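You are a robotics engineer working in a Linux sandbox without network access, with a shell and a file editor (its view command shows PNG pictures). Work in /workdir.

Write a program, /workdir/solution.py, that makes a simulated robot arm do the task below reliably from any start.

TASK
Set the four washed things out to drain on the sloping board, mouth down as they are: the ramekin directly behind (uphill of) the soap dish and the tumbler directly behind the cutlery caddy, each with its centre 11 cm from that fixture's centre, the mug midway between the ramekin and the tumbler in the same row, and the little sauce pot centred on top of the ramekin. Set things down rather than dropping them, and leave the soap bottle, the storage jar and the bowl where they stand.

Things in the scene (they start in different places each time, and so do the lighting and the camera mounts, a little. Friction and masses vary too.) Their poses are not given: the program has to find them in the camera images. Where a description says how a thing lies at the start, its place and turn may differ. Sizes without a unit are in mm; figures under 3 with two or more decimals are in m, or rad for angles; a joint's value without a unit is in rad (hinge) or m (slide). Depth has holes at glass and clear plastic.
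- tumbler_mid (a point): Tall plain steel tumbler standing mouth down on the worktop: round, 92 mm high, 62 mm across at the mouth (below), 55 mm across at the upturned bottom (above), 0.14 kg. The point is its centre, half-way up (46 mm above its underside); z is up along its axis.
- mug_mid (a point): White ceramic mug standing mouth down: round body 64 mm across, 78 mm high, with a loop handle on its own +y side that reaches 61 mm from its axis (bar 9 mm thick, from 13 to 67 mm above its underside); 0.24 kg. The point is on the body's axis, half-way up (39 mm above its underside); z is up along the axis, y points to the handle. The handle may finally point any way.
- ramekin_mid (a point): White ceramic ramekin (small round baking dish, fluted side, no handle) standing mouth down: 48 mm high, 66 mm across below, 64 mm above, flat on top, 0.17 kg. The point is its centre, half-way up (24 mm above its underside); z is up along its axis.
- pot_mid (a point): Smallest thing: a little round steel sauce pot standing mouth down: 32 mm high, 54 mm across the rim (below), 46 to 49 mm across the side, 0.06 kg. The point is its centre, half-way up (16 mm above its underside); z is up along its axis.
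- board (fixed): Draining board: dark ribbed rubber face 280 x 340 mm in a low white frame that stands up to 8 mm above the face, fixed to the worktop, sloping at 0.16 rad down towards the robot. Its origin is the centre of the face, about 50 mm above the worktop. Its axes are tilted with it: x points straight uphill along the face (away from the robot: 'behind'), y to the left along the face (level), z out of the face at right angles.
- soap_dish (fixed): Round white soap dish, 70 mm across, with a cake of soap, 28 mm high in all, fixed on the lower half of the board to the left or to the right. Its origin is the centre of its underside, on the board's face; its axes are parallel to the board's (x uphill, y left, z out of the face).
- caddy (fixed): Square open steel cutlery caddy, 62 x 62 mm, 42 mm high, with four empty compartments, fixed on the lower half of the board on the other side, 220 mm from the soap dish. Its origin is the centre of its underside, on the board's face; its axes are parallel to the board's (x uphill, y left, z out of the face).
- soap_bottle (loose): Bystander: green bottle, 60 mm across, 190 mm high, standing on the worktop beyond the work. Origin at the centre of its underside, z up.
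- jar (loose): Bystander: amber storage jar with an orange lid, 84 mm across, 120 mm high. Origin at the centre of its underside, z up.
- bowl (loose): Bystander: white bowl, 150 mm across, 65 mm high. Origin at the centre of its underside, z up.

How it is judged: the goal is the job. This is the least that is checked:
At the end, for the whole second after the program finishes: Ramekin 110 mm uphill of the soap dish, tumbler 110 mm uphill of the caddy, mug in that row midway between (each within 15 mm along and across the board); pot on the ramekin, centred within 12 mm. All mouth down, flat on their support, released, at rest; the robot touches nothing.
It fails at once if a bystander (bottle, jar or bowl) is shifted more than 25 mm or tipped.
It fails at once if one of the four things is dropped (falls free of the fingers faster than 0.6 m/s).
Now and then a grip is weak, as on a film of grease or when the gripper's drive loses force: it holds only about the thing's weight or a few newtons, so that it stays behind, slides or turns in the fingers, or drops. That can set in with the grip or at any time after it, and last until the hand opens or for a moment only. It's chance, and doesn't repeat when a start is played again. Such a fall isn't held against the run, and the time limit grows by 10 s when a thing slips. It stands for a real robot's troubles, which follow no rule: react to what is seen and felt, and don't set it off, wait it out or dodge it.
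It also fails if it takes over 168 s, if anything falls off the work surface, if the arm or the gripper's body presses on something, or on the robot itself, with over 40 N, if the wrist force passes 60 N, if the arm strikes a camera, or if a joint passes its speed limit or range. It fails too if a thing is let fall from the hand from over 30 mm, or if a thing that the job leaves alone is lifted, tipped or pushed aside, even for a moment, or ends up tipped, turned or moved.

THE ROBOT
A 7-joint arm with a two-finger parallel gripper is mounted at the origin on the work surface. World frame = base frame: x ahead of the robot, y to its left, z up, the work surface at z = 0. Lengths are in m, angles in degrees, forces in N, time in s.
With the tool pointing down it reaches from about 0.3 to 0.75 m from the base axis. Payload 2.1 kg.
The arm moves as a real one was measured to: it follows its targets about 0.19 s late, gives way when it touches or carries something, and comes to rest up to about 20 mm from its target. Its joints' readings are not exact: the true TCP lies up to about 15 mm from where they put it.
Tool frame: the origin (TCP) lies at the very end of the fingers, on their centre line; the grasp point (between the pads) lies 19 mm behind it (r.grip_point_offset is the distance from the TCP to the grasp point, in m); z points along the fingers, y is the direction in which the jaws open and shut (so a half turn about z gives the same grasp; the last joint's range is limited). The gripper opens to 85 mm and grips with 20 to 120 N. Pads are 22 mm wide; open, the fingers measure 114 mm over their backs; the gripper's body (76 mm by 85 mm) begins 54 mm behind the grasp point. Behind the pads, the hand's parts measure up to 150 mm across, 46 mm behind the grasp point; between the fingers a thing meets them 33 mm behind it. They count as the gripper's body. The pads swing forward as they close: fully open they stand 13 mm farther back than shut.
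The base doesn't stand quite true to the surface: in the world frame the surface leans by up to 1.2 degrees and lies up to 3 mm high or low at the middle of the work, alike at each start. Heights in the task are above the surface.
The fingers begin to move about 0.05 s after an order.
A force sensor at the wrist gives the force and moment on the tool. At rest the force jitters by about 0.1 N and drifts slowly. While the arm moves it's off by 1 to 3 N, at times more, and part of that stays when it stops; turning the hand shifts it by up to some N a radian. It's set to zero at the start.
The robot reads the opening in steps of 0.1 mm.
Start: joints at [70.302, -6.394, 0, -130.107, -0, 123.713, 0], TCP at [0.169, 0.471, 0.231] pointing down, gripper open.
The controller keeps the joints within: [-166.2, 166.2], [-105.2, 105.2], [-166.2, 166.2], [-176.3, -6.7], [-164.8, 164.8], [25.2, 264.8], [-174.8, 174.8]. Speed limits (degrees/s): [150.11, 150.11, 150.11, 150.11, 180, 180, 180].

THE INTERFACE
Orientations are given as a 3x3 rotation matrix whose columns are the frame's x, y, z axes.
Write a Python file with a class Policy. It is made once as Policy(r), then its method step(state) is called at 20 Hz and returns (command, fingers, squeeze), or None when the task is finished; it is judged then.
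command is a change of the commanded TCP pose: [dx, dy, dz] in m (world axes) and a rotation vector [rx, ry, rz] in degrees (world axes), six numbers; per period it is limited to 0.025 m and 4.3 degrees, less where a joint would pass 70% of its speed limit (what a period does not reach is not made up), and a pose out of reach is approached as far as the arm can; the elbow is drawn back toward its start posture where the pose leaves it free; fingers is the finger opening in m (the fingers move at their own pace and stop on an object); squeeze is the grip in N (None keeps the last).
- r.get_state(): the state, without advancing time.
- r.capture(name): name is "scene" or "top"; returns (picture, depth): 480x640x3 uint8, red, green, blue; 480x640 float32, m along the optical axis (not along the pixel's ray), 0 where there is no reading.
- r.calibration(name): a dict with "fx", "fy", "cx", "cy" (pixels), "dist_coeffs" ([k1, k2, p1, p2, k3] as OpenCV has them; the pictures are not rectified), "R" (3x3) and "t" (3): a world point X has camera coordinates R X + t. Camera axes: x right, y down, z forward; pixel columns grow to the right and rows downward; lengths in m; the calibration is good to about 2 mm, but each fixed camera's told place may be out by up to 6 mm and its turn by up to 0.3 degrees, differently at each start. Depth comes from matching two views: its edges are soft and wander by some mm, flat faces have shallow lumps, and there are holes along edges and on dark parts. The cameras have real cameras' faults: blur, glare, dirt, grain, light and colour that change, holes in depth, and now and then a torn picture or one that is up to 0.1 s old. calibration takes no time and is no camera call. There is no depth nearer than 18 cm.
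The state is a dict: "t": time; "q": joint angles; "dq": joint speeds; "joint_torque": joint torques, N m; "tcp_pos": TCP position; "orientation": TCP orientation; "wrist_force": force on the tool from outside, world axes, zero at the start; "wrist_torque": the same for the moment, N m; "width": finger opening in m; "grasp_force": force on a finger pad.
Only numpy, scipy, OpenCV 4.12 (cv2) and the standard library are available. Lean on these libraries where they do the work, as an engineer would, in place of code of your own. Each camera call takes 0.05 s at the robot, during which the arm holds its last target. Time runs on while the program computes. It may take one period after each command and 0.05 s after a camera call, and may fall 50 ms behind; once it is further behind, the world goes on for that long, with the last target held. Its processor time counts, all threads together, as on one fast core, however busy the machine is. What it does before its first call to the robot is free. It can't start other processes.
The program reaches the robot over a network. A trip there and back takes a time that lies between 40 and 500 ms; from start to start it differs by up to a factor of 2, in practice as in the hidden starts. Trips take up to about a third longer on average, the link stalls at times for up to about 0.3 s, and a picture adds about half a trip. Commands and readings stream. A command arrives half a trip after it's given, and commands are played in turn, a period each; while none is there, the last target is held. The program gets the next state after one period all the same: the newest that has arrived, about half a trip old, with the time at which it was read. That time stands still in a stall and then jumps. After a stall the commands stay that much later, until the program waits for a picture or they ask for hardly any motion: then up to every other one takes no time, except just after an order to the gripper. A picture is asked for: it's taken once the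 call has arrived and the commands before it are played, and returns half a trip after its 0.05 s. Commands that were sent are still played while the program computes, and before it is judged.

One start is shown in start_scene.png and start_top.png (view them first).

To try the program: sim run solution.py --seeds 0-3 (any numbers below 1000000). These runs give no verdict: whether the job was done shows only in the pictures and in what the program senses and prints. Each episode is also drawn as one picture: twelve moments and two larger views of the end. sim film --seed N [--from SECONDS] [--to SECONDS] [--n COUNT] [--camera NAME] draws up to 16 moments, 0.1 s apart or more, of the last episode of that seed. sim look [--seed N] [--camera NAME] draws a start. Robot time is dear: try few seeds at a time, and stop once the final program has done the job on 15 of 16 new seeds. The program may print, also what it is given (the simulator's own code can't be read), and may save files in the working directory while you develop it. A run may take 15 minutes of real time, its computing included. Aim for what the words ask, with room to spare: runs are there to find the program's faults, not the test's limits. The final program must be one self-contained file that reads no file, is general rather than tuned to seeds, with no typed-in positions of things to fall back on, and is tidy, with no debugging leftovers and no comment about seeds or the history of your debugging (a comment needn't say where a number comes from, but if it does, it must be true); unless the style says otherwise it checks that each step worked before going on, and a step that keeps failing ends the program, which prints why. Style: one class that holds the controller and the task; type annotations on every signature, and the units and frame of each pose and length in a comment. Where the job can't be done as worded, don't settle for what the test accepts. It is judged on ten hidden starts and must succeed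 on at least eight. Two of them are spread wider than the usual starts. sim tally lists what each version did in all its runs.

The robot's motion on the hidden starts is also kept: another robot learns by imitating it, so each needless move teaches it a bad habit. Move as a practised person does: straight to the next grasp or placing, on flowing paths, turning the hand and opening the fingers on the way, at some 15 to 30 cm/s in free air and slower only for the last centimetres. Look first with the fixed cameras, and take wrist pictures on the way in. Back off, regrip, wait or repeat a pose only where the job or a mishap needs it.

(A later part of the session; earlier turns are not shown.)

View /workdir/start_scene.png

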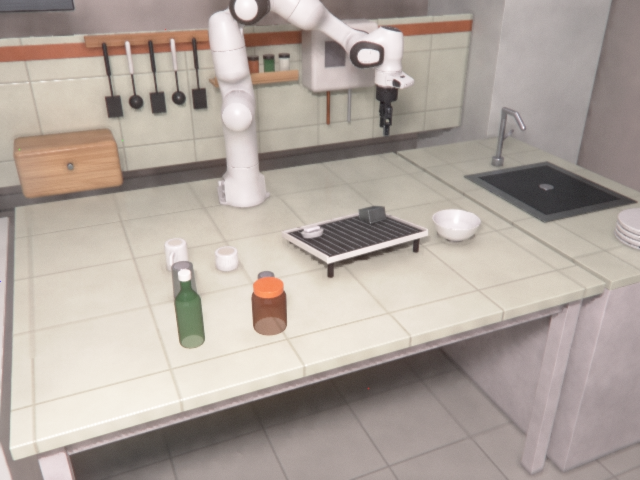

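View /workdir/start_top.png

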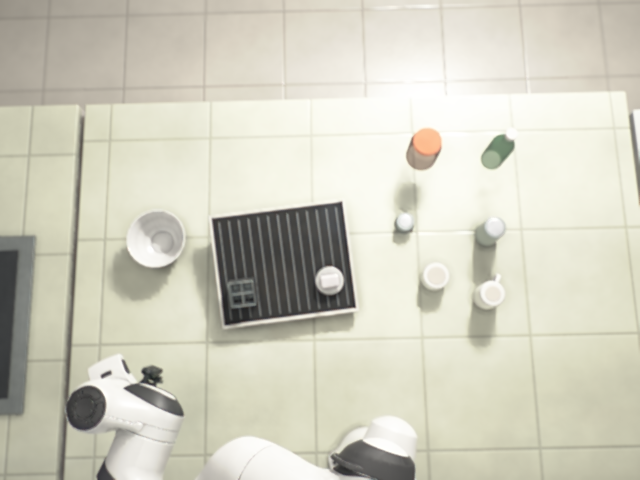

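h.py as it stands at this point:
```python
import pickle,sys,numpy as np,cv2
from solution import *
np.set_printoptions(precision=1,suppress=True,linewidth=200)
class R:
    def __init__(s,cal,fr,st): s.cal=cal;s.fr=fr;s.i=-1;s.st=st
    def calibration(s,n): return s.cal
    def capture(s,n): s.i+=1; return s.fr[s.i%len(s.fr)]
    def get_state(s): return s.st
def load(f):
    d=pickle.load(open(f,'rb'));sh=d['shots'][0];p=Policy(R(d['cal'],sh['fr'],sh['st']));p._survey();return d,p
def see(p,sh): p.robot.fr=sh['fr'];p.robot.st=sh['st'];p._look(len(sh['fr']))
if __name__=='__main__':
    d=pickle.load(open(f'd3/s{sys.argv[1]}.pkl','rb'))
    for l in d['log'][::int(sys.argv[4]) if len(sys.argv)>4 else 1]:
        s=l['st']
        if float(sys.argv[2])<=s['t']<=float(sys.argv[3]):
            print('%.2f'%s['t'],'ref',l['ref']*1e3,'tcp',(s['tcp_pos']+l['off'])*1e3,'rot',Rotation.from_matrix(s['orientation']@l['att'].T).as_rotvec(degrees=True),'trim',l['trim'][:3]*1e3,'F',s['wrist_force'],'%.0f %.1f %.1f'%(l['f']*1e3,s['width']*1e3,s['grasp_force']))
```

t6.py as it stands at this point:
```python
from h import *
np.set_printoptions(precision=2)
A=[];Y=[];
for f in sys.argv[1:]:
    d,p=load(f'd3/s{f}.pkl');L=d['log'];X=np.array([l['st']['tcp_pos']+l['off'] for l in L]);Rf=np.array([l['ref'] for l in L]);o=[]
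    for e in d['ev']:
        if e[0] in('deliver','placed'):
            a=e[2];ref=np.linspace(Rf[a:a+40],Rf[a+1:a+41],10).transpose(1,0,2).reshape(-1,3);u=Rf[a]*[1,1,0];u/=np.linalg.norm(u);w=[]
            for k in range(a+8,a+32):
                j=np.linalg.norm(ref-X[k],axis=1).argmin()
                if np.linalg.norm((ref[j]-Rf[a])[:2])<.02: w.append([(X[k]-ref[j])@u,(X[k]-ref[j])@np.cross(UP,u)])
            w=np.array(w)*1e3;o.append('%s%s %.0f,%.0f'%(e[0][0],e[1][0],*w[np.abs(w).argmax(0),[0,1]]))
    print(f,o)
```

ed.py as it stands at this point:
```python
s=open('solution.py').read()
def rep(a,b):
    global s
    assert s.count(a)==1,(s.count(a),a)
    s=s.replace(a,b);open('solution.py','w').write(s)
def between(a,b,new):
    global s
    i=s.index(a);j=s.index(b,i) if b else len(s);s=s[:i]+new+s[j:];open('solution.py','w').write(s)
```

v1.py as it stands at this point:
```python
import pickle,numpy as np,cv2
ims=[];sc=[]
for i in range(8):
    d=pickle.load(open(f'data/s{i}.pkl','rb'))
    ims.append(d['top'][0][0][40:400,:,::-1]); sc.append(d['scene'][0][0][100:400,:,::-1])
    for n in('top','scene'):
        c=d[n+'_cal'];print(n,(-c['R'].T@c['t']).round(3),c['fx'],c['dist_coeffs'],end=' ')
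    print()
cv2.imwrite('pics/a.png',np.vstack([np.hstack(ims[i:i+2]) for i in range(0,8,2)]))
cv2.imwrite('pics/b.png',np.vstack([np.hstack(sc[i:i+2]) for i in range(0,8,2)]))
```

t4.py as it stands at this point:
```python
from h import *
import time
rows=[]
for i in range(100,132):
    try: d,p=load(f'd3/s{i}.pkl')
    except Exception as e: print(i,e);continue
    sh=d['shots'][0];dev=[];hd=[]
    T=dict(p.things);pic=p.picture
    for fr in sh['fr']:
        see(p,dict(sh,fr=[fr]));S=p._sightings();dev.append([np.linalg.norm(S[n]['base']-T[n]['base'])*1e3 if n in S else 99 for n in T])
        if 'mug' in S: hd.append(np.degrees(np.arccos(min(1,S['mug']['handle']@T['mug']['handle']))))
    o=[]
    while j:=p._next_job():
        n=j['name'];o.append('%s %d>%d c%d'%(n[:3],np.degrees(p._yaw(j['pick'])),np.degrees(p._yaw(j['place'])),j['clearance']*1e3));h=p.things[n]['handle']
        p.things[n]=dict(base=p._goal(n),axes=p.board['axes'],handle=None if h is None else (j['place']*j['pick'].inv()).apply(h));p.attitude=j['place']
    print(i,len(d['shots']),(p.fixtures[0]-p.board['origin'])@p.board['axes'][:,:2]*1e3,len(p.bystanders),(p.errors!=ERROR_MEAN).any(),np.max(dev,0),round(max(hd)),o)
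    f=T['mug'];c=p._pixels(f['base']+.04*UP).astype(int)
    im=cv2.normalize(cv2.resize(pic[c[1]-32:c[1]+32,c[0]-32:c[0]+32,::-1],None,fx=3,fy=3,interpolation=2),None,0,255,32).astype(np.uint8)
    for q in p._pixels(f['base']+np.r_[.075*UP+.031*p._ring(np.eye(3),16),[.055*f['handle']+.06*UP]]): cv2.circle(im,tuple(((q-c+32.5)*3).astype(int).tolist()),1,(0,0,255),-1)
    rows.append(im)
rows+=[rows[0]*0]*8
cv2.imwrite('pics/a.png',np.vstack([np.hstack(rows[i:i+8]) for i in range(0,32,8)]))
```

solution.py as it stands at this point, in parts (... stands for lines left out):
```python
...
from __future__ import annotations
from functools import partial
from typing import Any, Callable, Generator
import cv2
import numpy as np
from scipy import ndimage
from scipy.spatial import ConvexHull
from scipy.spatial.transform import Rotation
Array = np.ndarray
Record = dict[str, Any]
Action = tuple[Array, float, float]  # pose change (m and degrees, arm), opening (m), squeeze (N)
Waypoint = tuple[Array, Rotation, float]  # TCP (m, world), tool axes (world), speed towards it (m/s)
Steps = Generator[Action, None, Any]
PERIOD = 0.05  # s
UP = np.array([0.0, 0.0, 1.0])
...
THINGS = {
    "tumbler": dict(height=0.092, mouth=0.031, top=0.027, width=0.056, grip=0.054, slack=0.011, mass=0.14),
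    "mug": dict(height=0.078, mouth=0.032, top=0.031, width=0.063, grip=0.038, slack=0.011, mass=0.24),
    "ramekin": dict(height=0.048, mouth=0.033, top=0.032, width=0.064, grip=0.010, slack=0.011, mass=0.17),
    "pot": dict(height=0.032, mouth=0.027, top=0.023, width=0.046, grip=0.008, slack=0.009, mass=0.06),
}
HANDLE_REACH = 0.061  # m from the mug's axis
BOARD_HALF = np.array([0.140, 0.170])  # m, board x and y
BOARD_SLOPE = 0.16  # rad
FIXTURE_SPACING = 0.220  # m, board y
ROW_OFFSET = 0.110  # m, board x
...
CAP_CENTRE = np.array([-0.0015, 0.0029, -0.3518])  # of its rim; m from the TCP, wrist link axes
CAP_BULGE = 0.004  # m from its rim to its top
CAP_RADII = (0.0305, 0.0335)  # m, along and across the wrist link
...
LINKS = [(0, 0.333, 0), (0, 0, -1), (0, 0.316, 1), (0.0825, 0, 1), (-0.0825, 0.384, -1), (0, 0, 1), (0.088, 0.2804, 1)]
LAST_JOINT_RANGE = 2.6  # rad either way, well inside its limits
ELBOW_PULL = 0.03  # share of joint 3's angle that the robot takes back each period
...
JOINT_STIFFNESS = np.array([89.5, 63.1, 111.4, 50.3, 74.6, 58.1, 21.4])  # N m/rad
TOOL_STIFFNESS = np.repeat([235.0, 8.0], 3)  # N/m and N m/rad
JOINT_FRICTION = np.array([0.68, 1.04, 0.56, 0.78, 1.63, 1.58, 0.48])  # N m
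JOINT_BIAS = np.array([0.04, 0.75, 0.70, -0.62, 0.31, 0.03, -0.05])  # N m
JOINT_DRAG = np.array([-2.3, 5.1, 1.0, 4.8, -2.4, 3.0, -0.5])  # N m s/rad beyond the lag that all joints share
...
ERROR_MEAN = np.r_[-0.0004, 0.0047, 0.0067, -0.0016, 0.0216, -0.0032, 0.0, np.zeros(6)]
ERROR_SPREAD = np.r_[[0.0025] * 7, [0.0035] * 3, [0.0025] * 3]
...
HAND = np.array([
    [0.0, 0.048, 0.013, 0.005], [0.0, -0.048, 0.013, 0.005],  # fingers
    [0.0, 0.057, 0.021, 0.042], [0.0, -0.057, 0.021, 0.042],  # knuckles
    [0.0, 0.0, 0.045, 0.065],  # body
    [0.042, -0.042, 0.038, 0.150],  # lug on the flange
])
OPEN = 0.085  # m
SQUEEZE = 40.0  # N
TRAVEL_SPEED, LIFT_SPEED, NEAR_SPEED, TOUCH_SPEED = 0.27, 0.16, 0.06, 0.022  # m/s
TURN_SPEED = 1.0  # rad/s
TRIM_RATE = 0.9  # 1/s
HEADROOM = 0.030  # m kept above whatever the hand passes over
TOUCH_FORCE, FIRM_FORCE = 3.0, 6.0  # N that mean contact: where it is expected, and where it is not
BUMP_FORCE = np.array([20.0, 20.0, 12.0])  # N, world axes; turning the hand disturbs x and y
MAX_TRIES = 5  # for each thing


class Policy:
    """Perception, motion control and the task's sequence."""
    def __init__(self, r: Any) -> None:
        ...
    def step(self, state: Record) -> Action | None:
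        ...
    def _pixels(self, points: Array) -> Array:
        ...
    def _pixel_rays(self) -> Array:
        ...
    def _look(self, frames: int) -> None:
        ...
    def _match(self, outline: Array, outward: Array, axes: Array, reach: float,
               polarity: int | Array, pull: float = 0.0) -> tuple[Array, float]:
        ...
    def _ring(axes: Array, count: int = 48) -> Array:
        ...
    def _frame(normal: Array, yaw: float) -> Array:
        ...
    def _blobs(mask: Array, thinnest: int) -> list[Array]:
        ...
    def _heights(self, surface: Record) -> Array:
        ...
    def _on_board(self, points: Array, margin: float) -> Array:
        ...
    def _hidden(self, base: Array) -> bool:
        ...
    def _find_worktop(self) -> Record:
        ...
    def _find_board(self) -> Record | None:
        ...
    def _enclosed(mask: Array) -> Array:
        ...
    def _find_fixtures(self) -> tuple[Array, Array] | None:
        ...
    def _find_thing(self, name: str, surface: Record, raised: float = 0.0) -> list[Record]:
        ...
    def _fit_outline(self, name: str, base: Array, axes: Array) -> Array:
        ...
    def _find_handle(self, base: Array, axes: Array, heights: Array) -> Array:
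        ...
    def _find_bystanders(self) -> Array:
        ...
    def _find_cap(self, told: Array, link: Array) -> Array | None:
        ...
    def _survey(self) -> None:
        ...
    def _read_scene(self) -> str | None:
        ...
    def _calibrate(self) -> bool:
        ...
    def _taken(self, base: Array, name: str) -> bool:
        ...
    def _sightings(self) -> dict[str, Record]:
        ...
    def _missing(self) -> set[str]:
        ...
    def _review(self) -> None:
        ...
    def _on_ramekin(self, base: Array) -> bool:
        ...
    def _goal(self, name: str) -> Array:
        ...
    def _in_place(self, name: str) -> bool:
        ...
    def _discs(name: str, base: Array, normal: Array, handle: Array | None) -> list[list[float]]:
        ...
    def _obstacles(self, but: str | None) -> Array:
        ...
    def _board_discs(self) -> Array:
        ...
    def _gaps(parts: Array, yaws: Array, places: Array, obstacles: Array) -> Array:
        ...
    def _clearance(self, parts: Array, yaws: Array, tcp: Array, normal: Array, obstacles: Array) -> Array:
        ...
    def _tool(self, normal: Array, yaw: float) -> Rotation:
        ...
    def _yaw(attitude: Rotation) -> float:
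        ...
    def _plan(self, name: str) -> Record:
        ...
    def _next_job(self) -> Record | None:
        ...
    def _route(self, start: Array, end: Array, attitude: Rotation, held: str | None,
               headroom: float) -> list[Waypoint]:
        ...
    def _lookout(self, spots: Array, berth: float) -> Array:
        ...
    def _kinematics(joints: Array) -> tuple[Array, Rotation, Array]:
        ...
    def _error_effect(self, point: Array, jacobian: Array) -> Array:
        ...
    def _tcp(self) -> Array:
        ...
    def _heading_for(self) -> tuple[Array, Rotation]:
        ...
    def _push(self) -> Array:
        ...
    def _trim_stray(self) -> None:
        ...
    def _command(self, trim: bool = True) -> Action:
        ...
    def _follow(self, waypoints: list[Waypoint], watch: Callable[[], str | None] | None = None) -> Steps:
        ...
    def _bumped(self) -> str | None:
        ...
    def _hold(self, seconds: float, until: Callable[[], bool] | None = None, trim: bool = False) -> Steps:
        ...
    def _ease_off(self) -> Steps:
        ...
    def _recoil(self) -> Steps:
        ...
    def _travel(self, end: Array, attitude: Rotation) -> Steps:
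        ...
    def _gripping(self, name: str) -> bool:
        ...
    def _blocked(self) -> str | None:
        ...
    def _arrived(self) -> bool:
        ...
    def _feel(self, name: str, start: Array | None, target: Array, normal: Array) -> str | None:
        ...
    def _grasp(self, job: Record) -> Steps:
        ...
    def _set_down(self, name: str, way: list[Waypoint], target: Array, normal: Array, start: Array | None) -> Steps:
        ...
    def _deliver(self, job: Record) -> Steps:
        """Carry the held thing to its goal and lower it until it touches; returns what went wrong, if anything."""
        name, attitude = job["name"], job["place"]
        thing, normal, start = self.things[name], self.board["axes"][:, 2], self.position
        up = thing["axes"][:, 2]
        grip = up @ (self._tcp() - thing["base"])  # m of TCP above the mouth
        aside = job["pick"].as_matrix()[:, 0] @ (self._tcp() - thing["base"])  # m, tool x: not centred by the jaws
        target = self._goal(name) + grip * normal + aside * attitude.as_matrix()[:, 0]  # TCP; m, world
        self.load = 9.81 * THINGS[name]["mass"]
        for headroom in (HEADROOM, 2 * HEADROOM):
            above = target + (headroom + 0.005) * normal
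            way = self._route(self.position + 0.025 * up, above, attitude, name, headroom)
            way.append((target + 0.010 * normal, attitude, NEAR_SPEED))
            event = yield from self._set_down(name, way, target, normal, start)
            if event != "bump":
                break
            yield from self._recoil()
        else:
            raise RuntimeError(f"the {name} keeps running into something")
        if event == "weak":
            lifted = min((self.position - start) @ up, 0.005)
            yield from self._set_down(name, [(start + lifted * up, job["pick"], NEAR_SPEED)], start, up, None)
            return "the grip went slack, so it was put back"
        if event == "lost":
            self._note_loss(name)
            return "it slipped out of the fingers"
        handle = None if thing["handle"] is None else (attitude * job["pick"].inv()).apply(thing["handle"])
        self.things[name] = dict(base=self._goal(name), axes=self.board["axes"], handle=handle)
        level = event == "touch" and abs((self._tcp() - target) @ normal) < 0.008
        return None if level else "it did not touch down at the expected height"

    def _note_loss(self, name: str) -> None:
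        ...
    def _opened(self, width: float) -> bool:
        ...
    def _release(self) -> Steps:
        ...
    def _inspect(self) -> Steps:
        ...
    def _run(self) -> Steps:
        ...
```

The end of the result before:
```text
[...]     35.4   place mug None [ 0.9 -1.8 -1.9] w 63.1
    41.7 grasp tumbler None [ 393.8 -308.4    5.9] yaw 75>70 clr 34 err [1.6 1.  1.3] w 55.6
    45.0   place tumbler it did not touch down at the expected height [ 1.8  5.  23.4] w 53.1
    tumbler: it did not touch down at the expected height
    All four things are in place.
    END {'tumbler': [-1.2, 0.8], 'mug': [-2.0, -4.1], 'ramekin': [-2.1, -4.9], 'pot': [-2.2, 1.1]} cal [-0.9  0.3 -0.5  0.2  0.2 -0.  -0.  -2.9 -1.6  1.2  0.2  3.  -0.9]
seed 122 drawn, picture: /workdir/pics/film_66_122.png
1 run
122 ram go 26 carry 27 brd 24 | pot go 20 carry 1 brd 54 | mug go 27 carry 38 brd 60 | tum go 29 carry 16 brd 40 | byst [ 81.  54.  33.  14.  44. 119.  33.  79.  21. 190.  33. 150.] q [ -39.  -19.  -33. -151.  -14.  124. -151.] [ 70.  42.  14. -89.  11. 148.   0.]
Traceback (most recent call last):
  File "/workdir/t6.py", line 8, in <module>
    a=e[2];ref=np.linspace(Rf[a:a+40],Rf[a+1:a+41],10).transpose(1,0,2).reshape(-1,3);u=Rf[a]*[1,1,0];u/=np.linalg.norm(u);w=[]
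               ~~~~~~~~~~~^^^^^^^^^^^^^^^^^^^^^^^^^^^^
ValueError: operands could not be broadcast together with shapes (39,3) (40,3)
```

```bash
cd /workdir; python3 h.py 122 42.4 45.7 2; sed -i 's/a:a+40/a:a+35/; s/a+1:a+41/a+1:a+36/' t6.py; python3 t6.py 122
```

View /workdir/pics/film_66_122.png

```text
42.46 ref [ 441.5 -216.7  106.4] tcp [ 404.4 -293.8   83.6] rot [-0.5  1.3  2.1] trim [ 0.9 -0.4  1.6] F [ 0.5 -1.   0.8] 31 55.6 41.9
42.56 ref [ 453.3 -193.6  111.9] tcp [ 413.5 -280.5   93.8] rot [-0.6  1.2  2.3] trim [ 0.9 -0.4  1.6] F [-0.1 -0.5 -1.8] 31 53.1 46.6
42.66 ref [ 465.  -170.4  117.4] tcp [ 424.7 -260.6  101.4] rot [-0.6  1.2  2.4] trim [ 0.9 -0.4  1.6] F [-1.2  0.6 -0.5] 31 53.1 46.6
42.76 ref [ 476.7 -147.3  122.9] tcp [ 437.3 -236.4  107.1] rot [-0.6  1.1  2.6] trim [ 0.9 -0.4  1.6] F [ 1.3  0.2 -2.2] 31 53.1 46.6
42.86 ref [ 488.5 -124.1  128.3] tcp [ 450.  -210.9  112. ] rot [-0.6  1.1  2.7] trim [ 0.9 -0.4  1.6] F [ 0.5  0.6 -1.5] 31 53.1 46.6
42.96 ref [ 500.2 -100.9  133.8] tcp [ 462.3 -186.2  116.8] rot [-0.6  1.1  2.8] trim [ 0.9 -0.4  1.6] F [-0.1  0.5 -1.2] 31 53.1 46.6
43.06 ref [511.9 -77.8 139.3] tcp [ 473.4 -162.4  121.5] rot [-0.6  1.   2.8] trim [ 0.9 -0.4  1.6] F [-0.   0.2 -1.5] 31 53.1 46.6
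43.16 ref [523.7 -54.6 144.8] tcp [ 484.8 -139.4  126.8] rot [-0.6  1.   2.8] trim [ 0.9 -0.4  1.6] F [ 0.3  0.3 -2.1] 31 53.1 46.6
43.26 ref [535.4 -31.5 150.3] tcp [ 496.5 -116.7  132.4] rot [-0.6  0.9  2.7] trim [ 0.9 -0.4  1.6] F [-0.1  0.5 -1.4] 31 53.1 46.6
43.36 ref [547.2  -8.3 155.7] tcp [507.5 -93.7 138.5] rot [-0.6  0.9  2.7] trim [ 0.9 -0.4  1.6] F [ 1.3  0.5 -1.3] 31 53.1 46.6
43.46 ref [558.9  14.9 160.7] tcp [518.3 -70.5 144.7] rot [-0.6  0.9  2.7] trim [ 0.9 -0.4  1.6] F [-0.2 -0.  -1. ] 31 53.1 46.6
43.56 ref [570.8  38.3 164.7] tcp [529.6 -47.3 150.3] rot [-0.6  0.9  2.6] trim [ 0.9 -0.4  1.6] F [ 0.5 -0.7 -1.2] 31 53.1 46.6
43.66 ref [582.6  61.6 166.5] tcp [541.2 -24.1 155.7] rot [-0.6  0.9  2.6] trim [ 0.9 -0.4  1.6] F [ 0.6  0.2 -1.2] 31 53.1 46.6
43.76 ref [593.7  83.5 165. ] tcp [553.   -1.  160.7] rot [-0.6  0.9  2.5] trim [ 0.9 -0.4  1.6] F [ 0.2  1.1 -1.2] 31 53.1 46.6
43.86 ref [602.9 101.5 159.8] tcp [565.   22.  165.4] rot [-0.5  0.7  2.4] trim [ 0.9 -0.4  1.6] F [-0.4  0.4 -0.4] 31 53.1 46.6
43.96 ref [609.3 113.4 152.4] tcp [577.1  45.2 168.8] rot [-0.5  0.4  2.2] trim [ 0.9 -0.4  1.6] F [ 0.7 -0.1 -1. ] 31 53.1 46.6
44.06 ref [612.8 119.2 144.4] tcp [588.9  68.  169.8] rot [-0.5 -0.1  2. ] trim [ 0.9 -0.4  1.6] F [ 0.   0.2 -1.5] 31 53.1 46.6
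44.16 ref [614.4 121.  137.3] tcp [598.8  89.1 166.9] rot [-0.5 -0.5  1.7] trim [ 0.9 -0.4  1.6] F [-0.1  0.4 -1. ] 31 53.1 46.6
44.26 ref [615.3 121.1 131.4] tcp [605.6 106.3 160.1] rot [-0.5 -0.7  1.5] trim [ 0.9 -0.4  1.6] F [0.1 1.4 0.5] 31 53.1 46.6
44.36 ref [616.  120.9 126.5] tcp [610.8 118.4 150.8] rot [-0.4 -1.   1.3] trim [ 0.9 -0.4  1.6] F [ 0.   1.6 -0.9] 31 53.1 46.6
44.46 ref [616.5 120.8 122.7] tcp [613.2 123.8 140.9] rot [-0.4 -1.1  1.2] trim [ 0.9 -0.4  1.6] F [ 0.9  1.1 -1.7] 31 53.1 46.6
44.56 ref [616.9 120.8 119.8] tcp [615.  125.  137.5] rot [-0.4 -1.3  1.1] trim [ 0.9 -0.4  1.6] F [1.  1.6 1. ] 31 53.1 46.6
44.66 ref [617.3 120.7 117.4] tcp [616.3 124.5 136.9] rot [-0.5 -1.5  1.1] trim [ 0.7 -0.6  1.6] F [0.3 1.2 1.7] 31 53.1 46.8
44.76 ref [616.3 120.9 124.4] tcp [616.3 124.5 136.8] rot [-0.6 -1.5  1.1] trim [ 0.6 -0.7  1.6] F [-6.7  0.5 12.4] 31 53.1 48.2
44.86 ref [614.8 121.1 134.6] tcp [616.4 124.6 136.7] rot [-0.7 -1.6  1.1] trim [ 0.6 -0.7  1.6] F [-8.4  0.7 13.8] 31 53.1 48.4
44.96 ref [614.6 121.2 136.6] tcp [616.5 124.6 136.7] rot [-0.8 -1.6  1.1] trim [ 0.6 -0.7  1.6] F [-9.6  0.6 15.3] 85 53.1 48.6
45.06 ref [614.6 121.2 136.6] tcp [616.6 124.6 137. ] rot [-0.9 -1.6  1.1] trim [ 0.6 -0.7  1.6] F [-3.4  0.9  5. ] 85 53.1 47.3
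45.16 ref [614.6 121.2 136.6] tcp [616.8 123.9 137.1] rot [-0.9 -1.6  1. ] trim [ 0.6 -0.7  1.6] F [ 0.4  0.5 -0.6] 85 53.7 31.0
45.26 ref [614.5 121.2 136.9] tcp [617.6 121.9 137.6] rot [-0.8 -1.7  0.8] trim [ 0.3 -0.6  1.4] F [0.2 0.4 0.2] 85 67.3 0.0
45.36 ref [614.2 121.2 139. ] tcp [618.1 119.7 137.6] rot [-0.8 -1.6  0.6] trim [-0.1 -0.2  1.3] F [ 0.3 -0.  -0.1] 85 80.8 0.0
45.46 ref [613.4 121.5 144.7] tcp [618.2 118.8 137.4] rot [-0.8 -1.6  0.6] trim [-0.4  0.1  1.3] F [ 0.1 -0.1  0.2] 85 85.0 0.0
45.56 ref [611.5 123.5 153.9] tcp [617.5 118.8 137.2] rot [-0.9 -1.6  0.6] trim [-0.7  0.4  1.2] F [0.  0.1 0.3] 85 85.0 0.0
45.66 ref [607.4 129.9 164.6] tcp [616.4 119.4 137.7] rot [-1.  -1.7  0.6] trim [-0.7  0.5  1.2] F [0.2 0.3 0.1] 85 85.0 0.0
122 ['dr 4,1', 'pr 6,-2', 'dp 4,2', 'pp 4,-1', 'dm 6,1', 'pm 4,1', 'dt 2,2', 'pt 3,-3']
```

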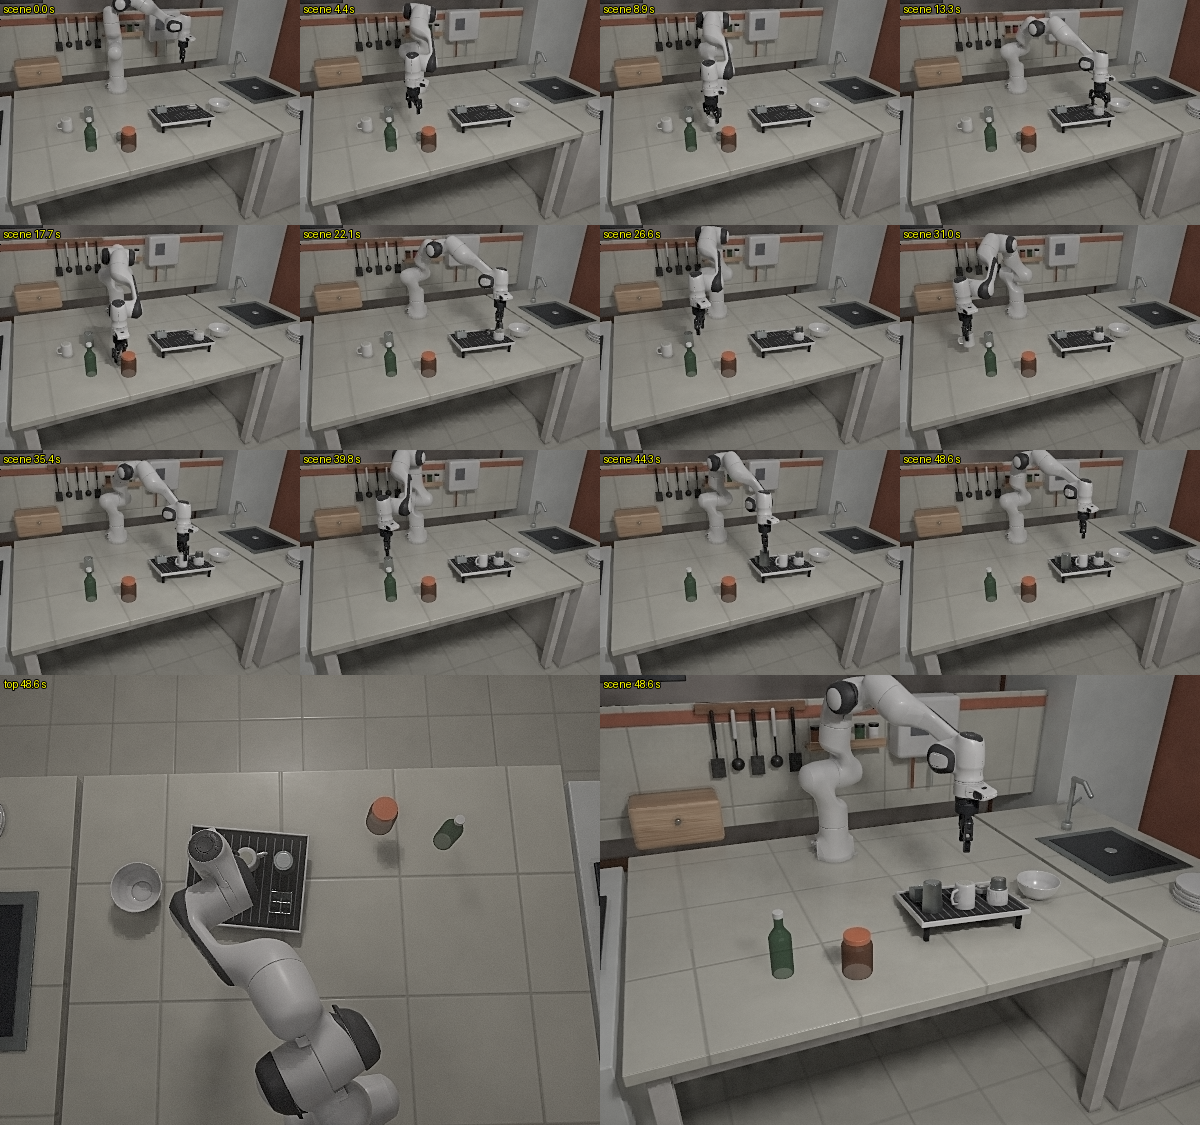

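```bash
cd /workdir; python3 - <<'E'
from ed import *
rep("HEADROOM = 0.030  # m kept above whatever the hand passes over\n","HEADROOM = 0.030  # m kept above whatever the empty hand passes over\nLOAD_HEADROOM = 0.042  # m kept under a carried thing, which may slide down in the fingers\n")
rep("for headroom in (HEADROOM, 2 * HEADROOM):","for headroom in (LOAD_HEADROOM, 2 * LOAD_HEADROOM):")
rep('''            above = target + (headroom + 0.005) * normal
''','');rep("up, above, attitude","up, target + headroom * normal, attitude")
E
sim run solution.py --seeds 2000-2007 | sed 's/(forces smoothed.*limit)//' | grep -v printed: | tee f1.txt
cat > ends.py <<'E'
import cv2,numpy as np,re,sys
F=re.findall(r'/workdir/pics/\S+png',open(sys.argv[1]).read());T=[]
for f in F:
    im=cv2.imread(f);T.append(cv2.resize(np.hstack([im[780:1020,90:500],im[780:1020,720:1090]]),None,fx=1.2,fy=1.2,interpolation=2))
cv2.imwrite('pics/a.png',np.vstack([np.hstack(T[i:i+2]) for i in range(0,len(T),2)]))
E
python3 ends.py f1.txt
```

View /workdir/pics/a.png

```text
seed 2000: ran (47.26 s, 0.4 s of it while the program computed)
  peaks : {'wrist_N': 9.22, 'joint_speed': 0.3}
    All four things are in place.
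seed 2001: ran (46.39 s, 0.31 s of it while the program computed)
  peaks : {'wrist_N': 8.08, 'joint_speed': 0.33}
    All four things are in place.
seed 2002: ran (51.87 s, 0.43 s of it while the program computed)
  peaks : {'wrist_N': 9.6, 'joint_speed': 0.4}
    pot: the grip went slack, so it was put back
    All four things are in place.
seed 2003: ran (50.49 s, 0.34 s of it while the program computed)
  peaks : {'wrist_N': 13.99, 'joint_speed': 0.26}
    All four things are in place.
seed 2004: ran (55.23 s, 0.31 s of it while the program computed)
  peaks : {'wrist_N': 12.15, 'joint_speed': 0.28}
    tumbler: the grip went slack, so it was put back
    All four things are in place.
seed 2005: ran (51.02 s, 0.3 s of it while the program computed)
  peaks : {'wrist_N': 12.0, 'joint_speed': 0.3}
    All four things are in place.
seed 2006: ran (57.56 s, 0.41 s of it while the program computed)
  peaks : {'wrist_N': 13.01, 'joint_speed': 0.28}
    ramekin: the grip went slack, so it was put back
    All four things are in place.
seed 2007: ran (46.21 s, 0.3 s of it while the program computed)
  peaks : {'wrist_N': 12.29, 'joint_speed': 0.3}
    All four things are in place.
seed 2000 drawn, picture: /workdir/pics/film_74_2000.png
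seed 2001 drawn, picture: /workdir/pics/film_74_2001.png
seed 2002 drawn, picture: /workdir/pics/film_74_2002.png
seed 2003 drawn, picture: /workdir/pics/film_74_2003.png
seed 2004 drawn, picture: /workdir/pics/film_74_2004.png
seed 2005 drawn, picture: /workdir/pics/film_74_2005.png
seed 2006 drawn, picture: /workdir/pics/film_74_2006.png
seed 2007 drawn, picture: /workdir/pics/film_74_2007.png
8 run
```

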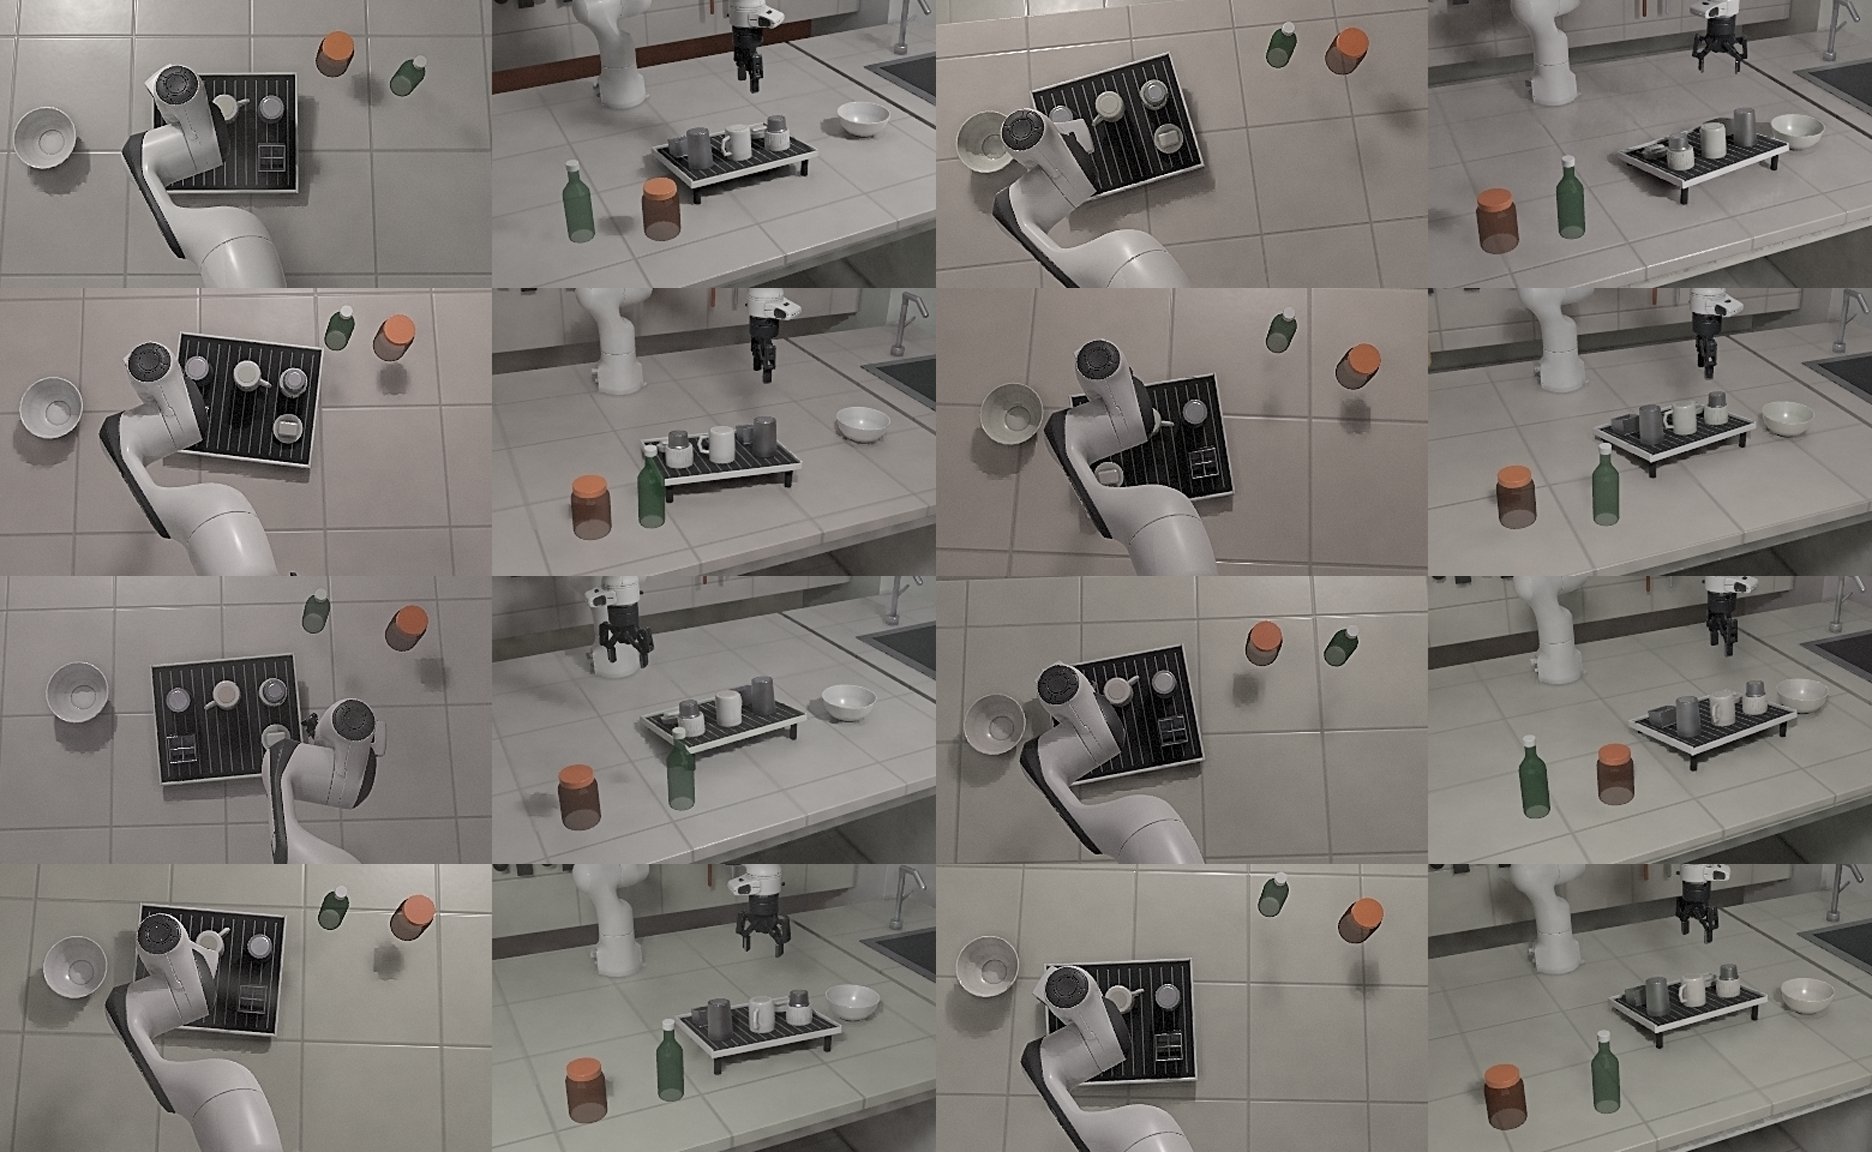

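```bash
cd /workdir; python3 - <<'E'
import pickle,glob
o=[]
for f in glob.glob('r1/*')+glob.glob('r2/*')+[f'd3/s{i}.pkl' for i in(110,111,114,129,122)]:
    d=pickle.load(open(f,'rb'))
    for e,e2 in zip(d['ev'],d['ev'][1:]):
        if e[0]=='deliver' and e2[2]>e[2]+3: o.append(round(min(l['st']['grasp_force'] for l in d['log'][e[2]+1:e2[2]])))
print(len(o),sorted(o)[:12])
E
sim run solution.py --seeds 2008-2015 | sed 's/(forces smoothed.*limit)//' | grep -v printed: | tee f2.txt | grep -v drawn; python3 ends.py f2.txt
```

View /workdir/pics/a.png

```text
71 [0, 20, 23, 37, 40, 41, 41, 41, 41, 41, 41, 41]
seed 2008: ran (45.04 s, 0.3 s of it while the program computed)
  peaks : {'wrist_N': 12.79, 'joint_speed': 0.22}
    All four things are in place.
seed 2009: ran (52.46 s, 0.41 s of it while the program computed)
  peaks : {'wrist_N': 12.83, 'joint_speed': 0.29}
    tumbler: it slipped out of the fingers
    All four things are in place.
seed 2010: ran (48.28 s, 0.39 s of it while the program computed)
  peaks : {'wrist_N': 10.71, 'joint_speed': 0.3}
    All four things are in place.
seed 2011: ran (48.47 s, 0.42 s of it while the program computed)
  peaks : {'wrist_N': 11.2, 'joint_speed': 0.25}
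    All four things are in place.
seed 2012: ran (59.32 s, 0.58 s of it while the program computed)
  peaks : {'wrist_N': 7.23, 'joint_speed': 0.32}
    ramekin: the grip went slack, so it was put back
    All four things are in place.
seed 2013: ran (54.16 s, 0.36 s of it while the program computed)
  peaks : {'wrist_N': 10.1, 'joint_speed': 0.34}
    tumbler: the grip went slack, so it was put back
    All four things are in place.
seed 2014: ran (49.32 s, 0.38 s of it while the program computed)
  peaks : {'wrist_N': 13.14, 'joint_speed': 0.26}
    All four things are in place.
seed 2015: ran (49.72 s, 0.44 s of it while the program computed)
  peaks : {'wrist_N': 11.14, 'joint_speed': 0.3}
    All four things are in place.
8 run
```

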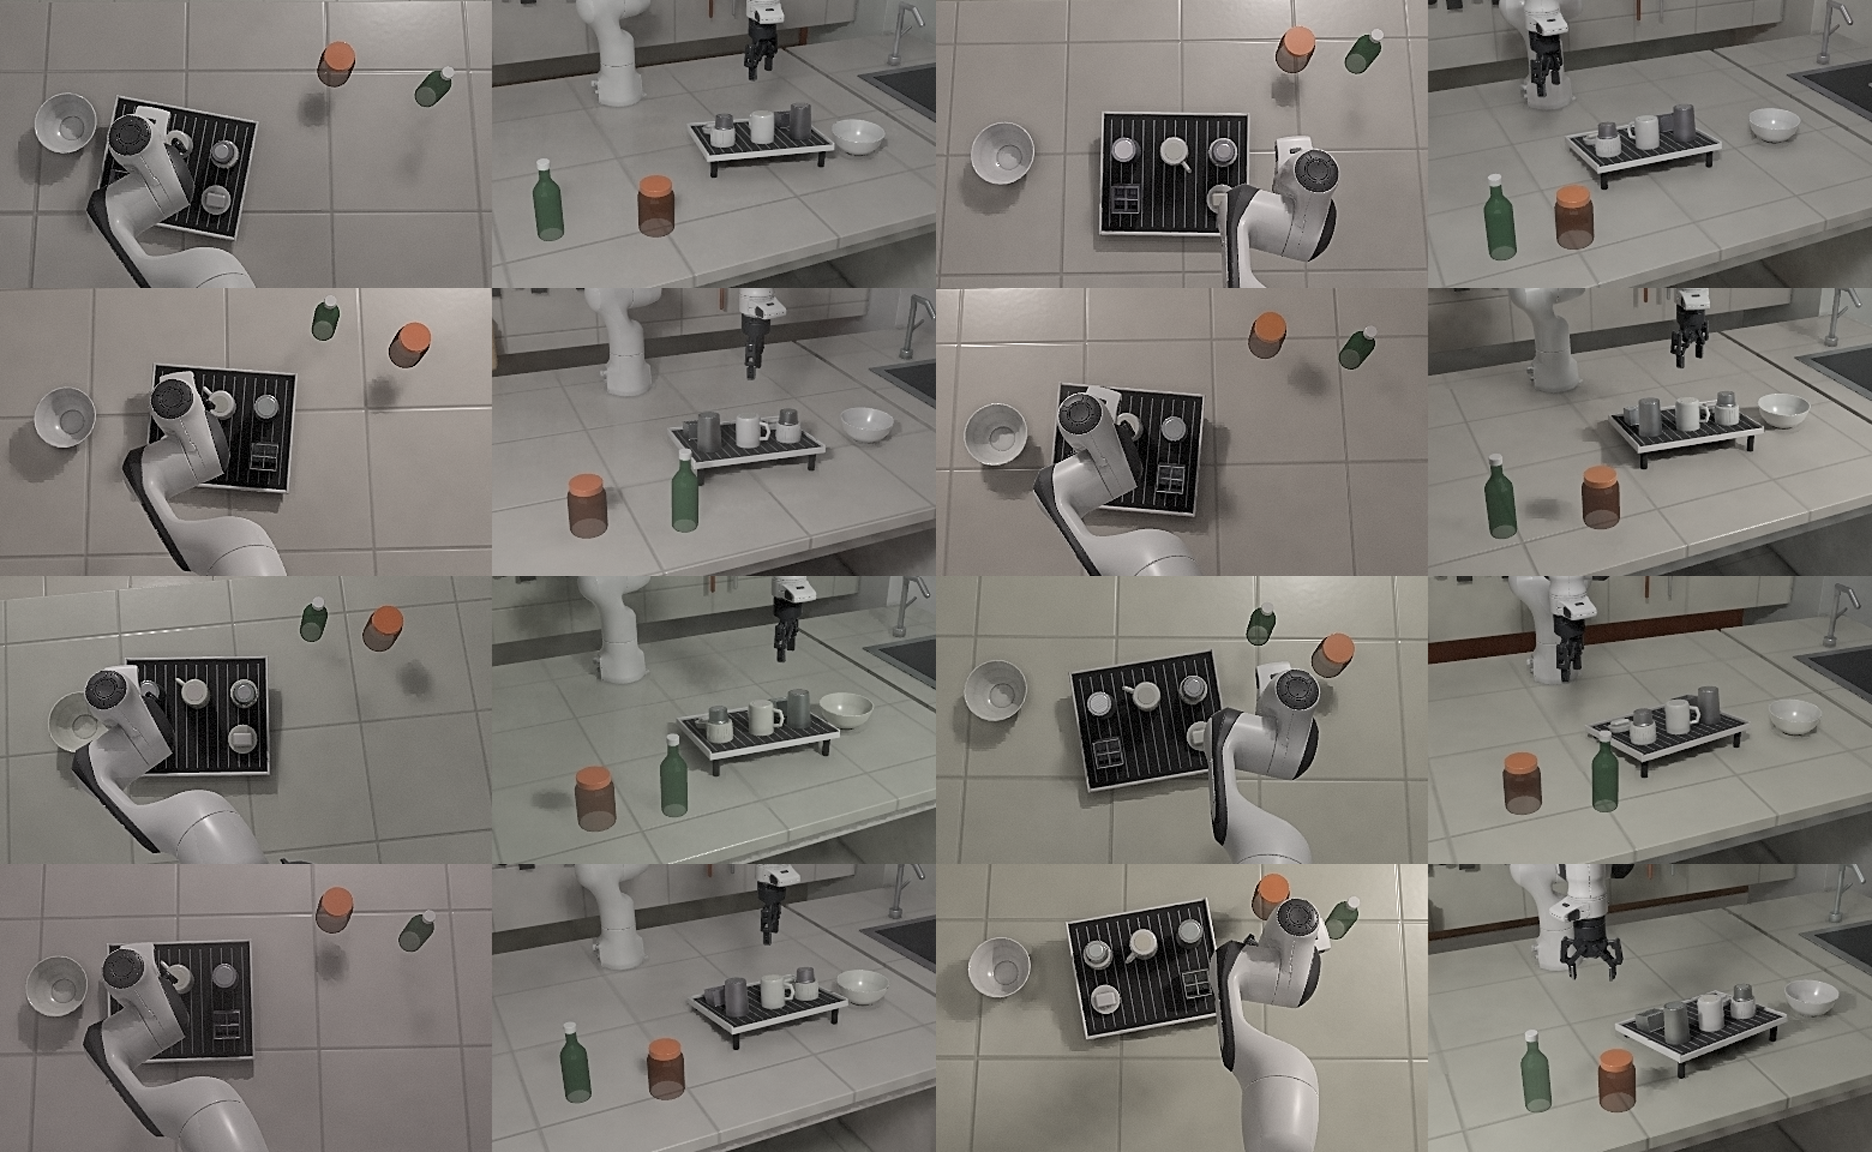

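```bash
cd /workdir; python3 - <<'E'
import pickle,glob
for f in glob.glob('r1/*')+glob.glob('r2/*')+[f'd3/s{i}.pkl' for i in(110,111,114,129,122)]:
    d=pickle.load(open(f,'rb'))
    for e,e2 in zip(d['ev'],d['ev'][1:]):
        if e[0]=='deliver' and e2[2]>e[2]+3:
            g=[round(l['st']['grasp_force']) for l in d['log'][e[2]:e2[2]]]
            if min(g[1:])<30: print(f,e[1],g)
E
sim film --seed 2009 --from 7.4 --to 10.2 --n 12; cp $(ls -t pics/part*|head -1) pics/a.png; sim tally | tail -15; grep -n -i 'seed\|dbg\|pickle\|open(' solution.py; grep -c '^class' solution.py
```

View /workdir/pics/a.png

```text
r1/s2.pkl mug [38, 45, 46, 46, 46, 46, 46, 46, 46, 45, 45, 45, 45, 23, 52, 52, 52, 52, 52, 52, 52, 52, 52, 52, 52, 52, 53, 53, 53, 53, 53, 53, 53, 53, 53, 53, 53, 53, 53, 53, 53, 53, 53, 53, 53, 53, 53, 53, 53, 53, 53, 53, 53, 53, 53, 53, 53, 53, 55, 53, 53, 53]
r2/s4.pkl mug [26, 47, 47, 47, 47, 47, 27, 23, 22, 22, 22, 22, 22, 22, 22, 21, 20, 17, 11, 0]
d3/s122.pkl tumbler [43, 43, 43, 43, 43, 43, 43, 43, 43, 43, 43, 43, 43, 43, 43, 43, 42, 20, 47, 47, 47, 47, 47, 47, 47, 47, 47, 47, 47, 47, 47, 47, 47, 47, 47, 47, 47, 47, 47, 47, 47, 47, 47, 47, 47, 47, 47, 47, 47, 47, 47, 47, 47, 47, 47, 47, 47, 52, 47, 47, 47, 48, 48, 48, 48, 48]
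picture: /workdir/pics/part_2_2009.png
version 1, cap.py: 8 runs, on seeds 0-7; peak wrist force 0 N, highest fall 0 mm, largest shift of a thing to be left alone 0 mm
version 2, exp.py: 4 runs, on seeds 0-3; peak wrist force 2 N, highest fall 0 mm, largest shift of a thing to be left alone 0 mm
version 3, cal.py: 1 runs, on seeds 0; peak wrist force 13 N, highest fall 0 mm, largest shift of a thing to be left alone 0 mm
version 4, cal.py: 4 runs, on seeds 1-4; peak wrist force 14 N, highest fall 0 mm, largest shift of a thing to be left alone 0 mm
version 5, dev.py: 3 runs, on seeds 0-2; peak wrist force 11 N, highest fall 0 mm, largest shift of a thing to be left alone 0 mm
version 6, dev.py: 8 runs, on seeds 3-10; peak wrist force 13 N, highest fall 9 mm, largest shift of a thing to be left alone 0 mm
version 7, cal.py: 32 runs, on seeds 100-131; peak wrist force 0 N, highest fall 0 mm, largest shift of a thing to be left alone 0 mm
version 8, dev.py: 4 runs, on seeds 110-111,114,129; peak wrist force 12 N, highest fall 0 mm, largest shift of a thing to be left alone 0 mm
version 9, cal.py: 1 runs, on seeds 101; peak wrist force 11 N, highest fall 0 mm, largest shift of a thing to be left alone 0 mm
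version 10, dev.py: 1 runs, on seeds 122; peak wrist force 19 N, highest fall 0 mm, largest shift of a thing to be left alone 0 mm
version 11, solution.py as it stands: 16 runs, on seeds 2000-2015; peak wrist force 14 N, highest fall 0 mm, largest shift of a thing to be left alone 0 mm
1
```

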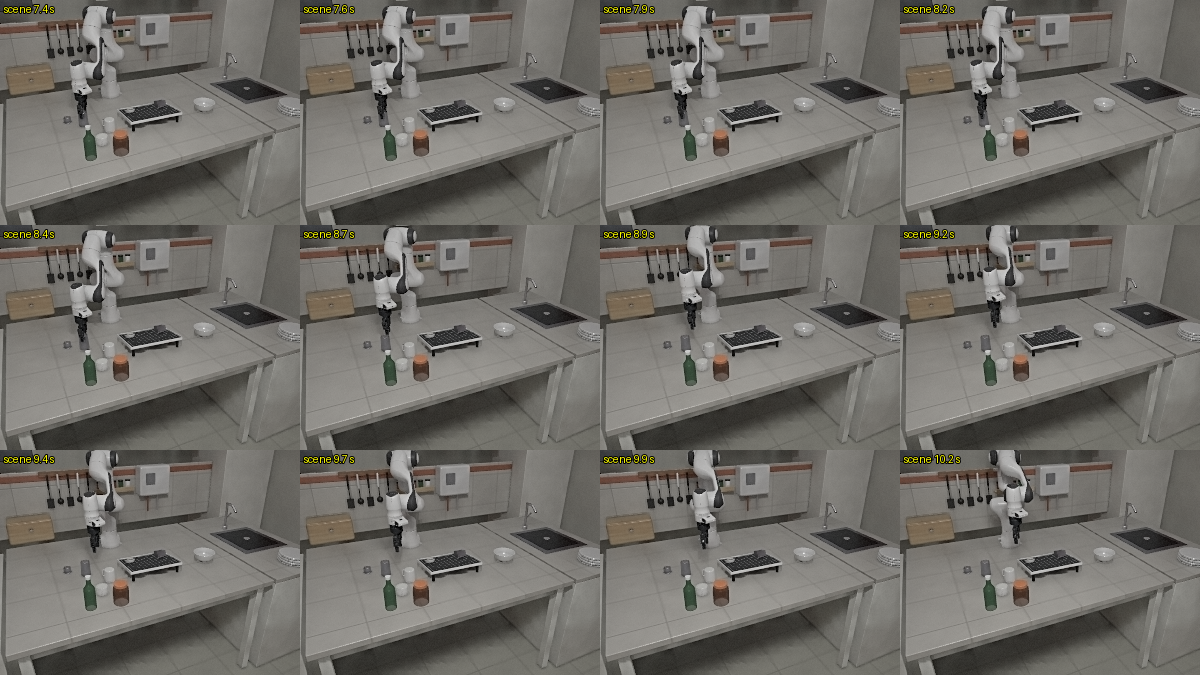

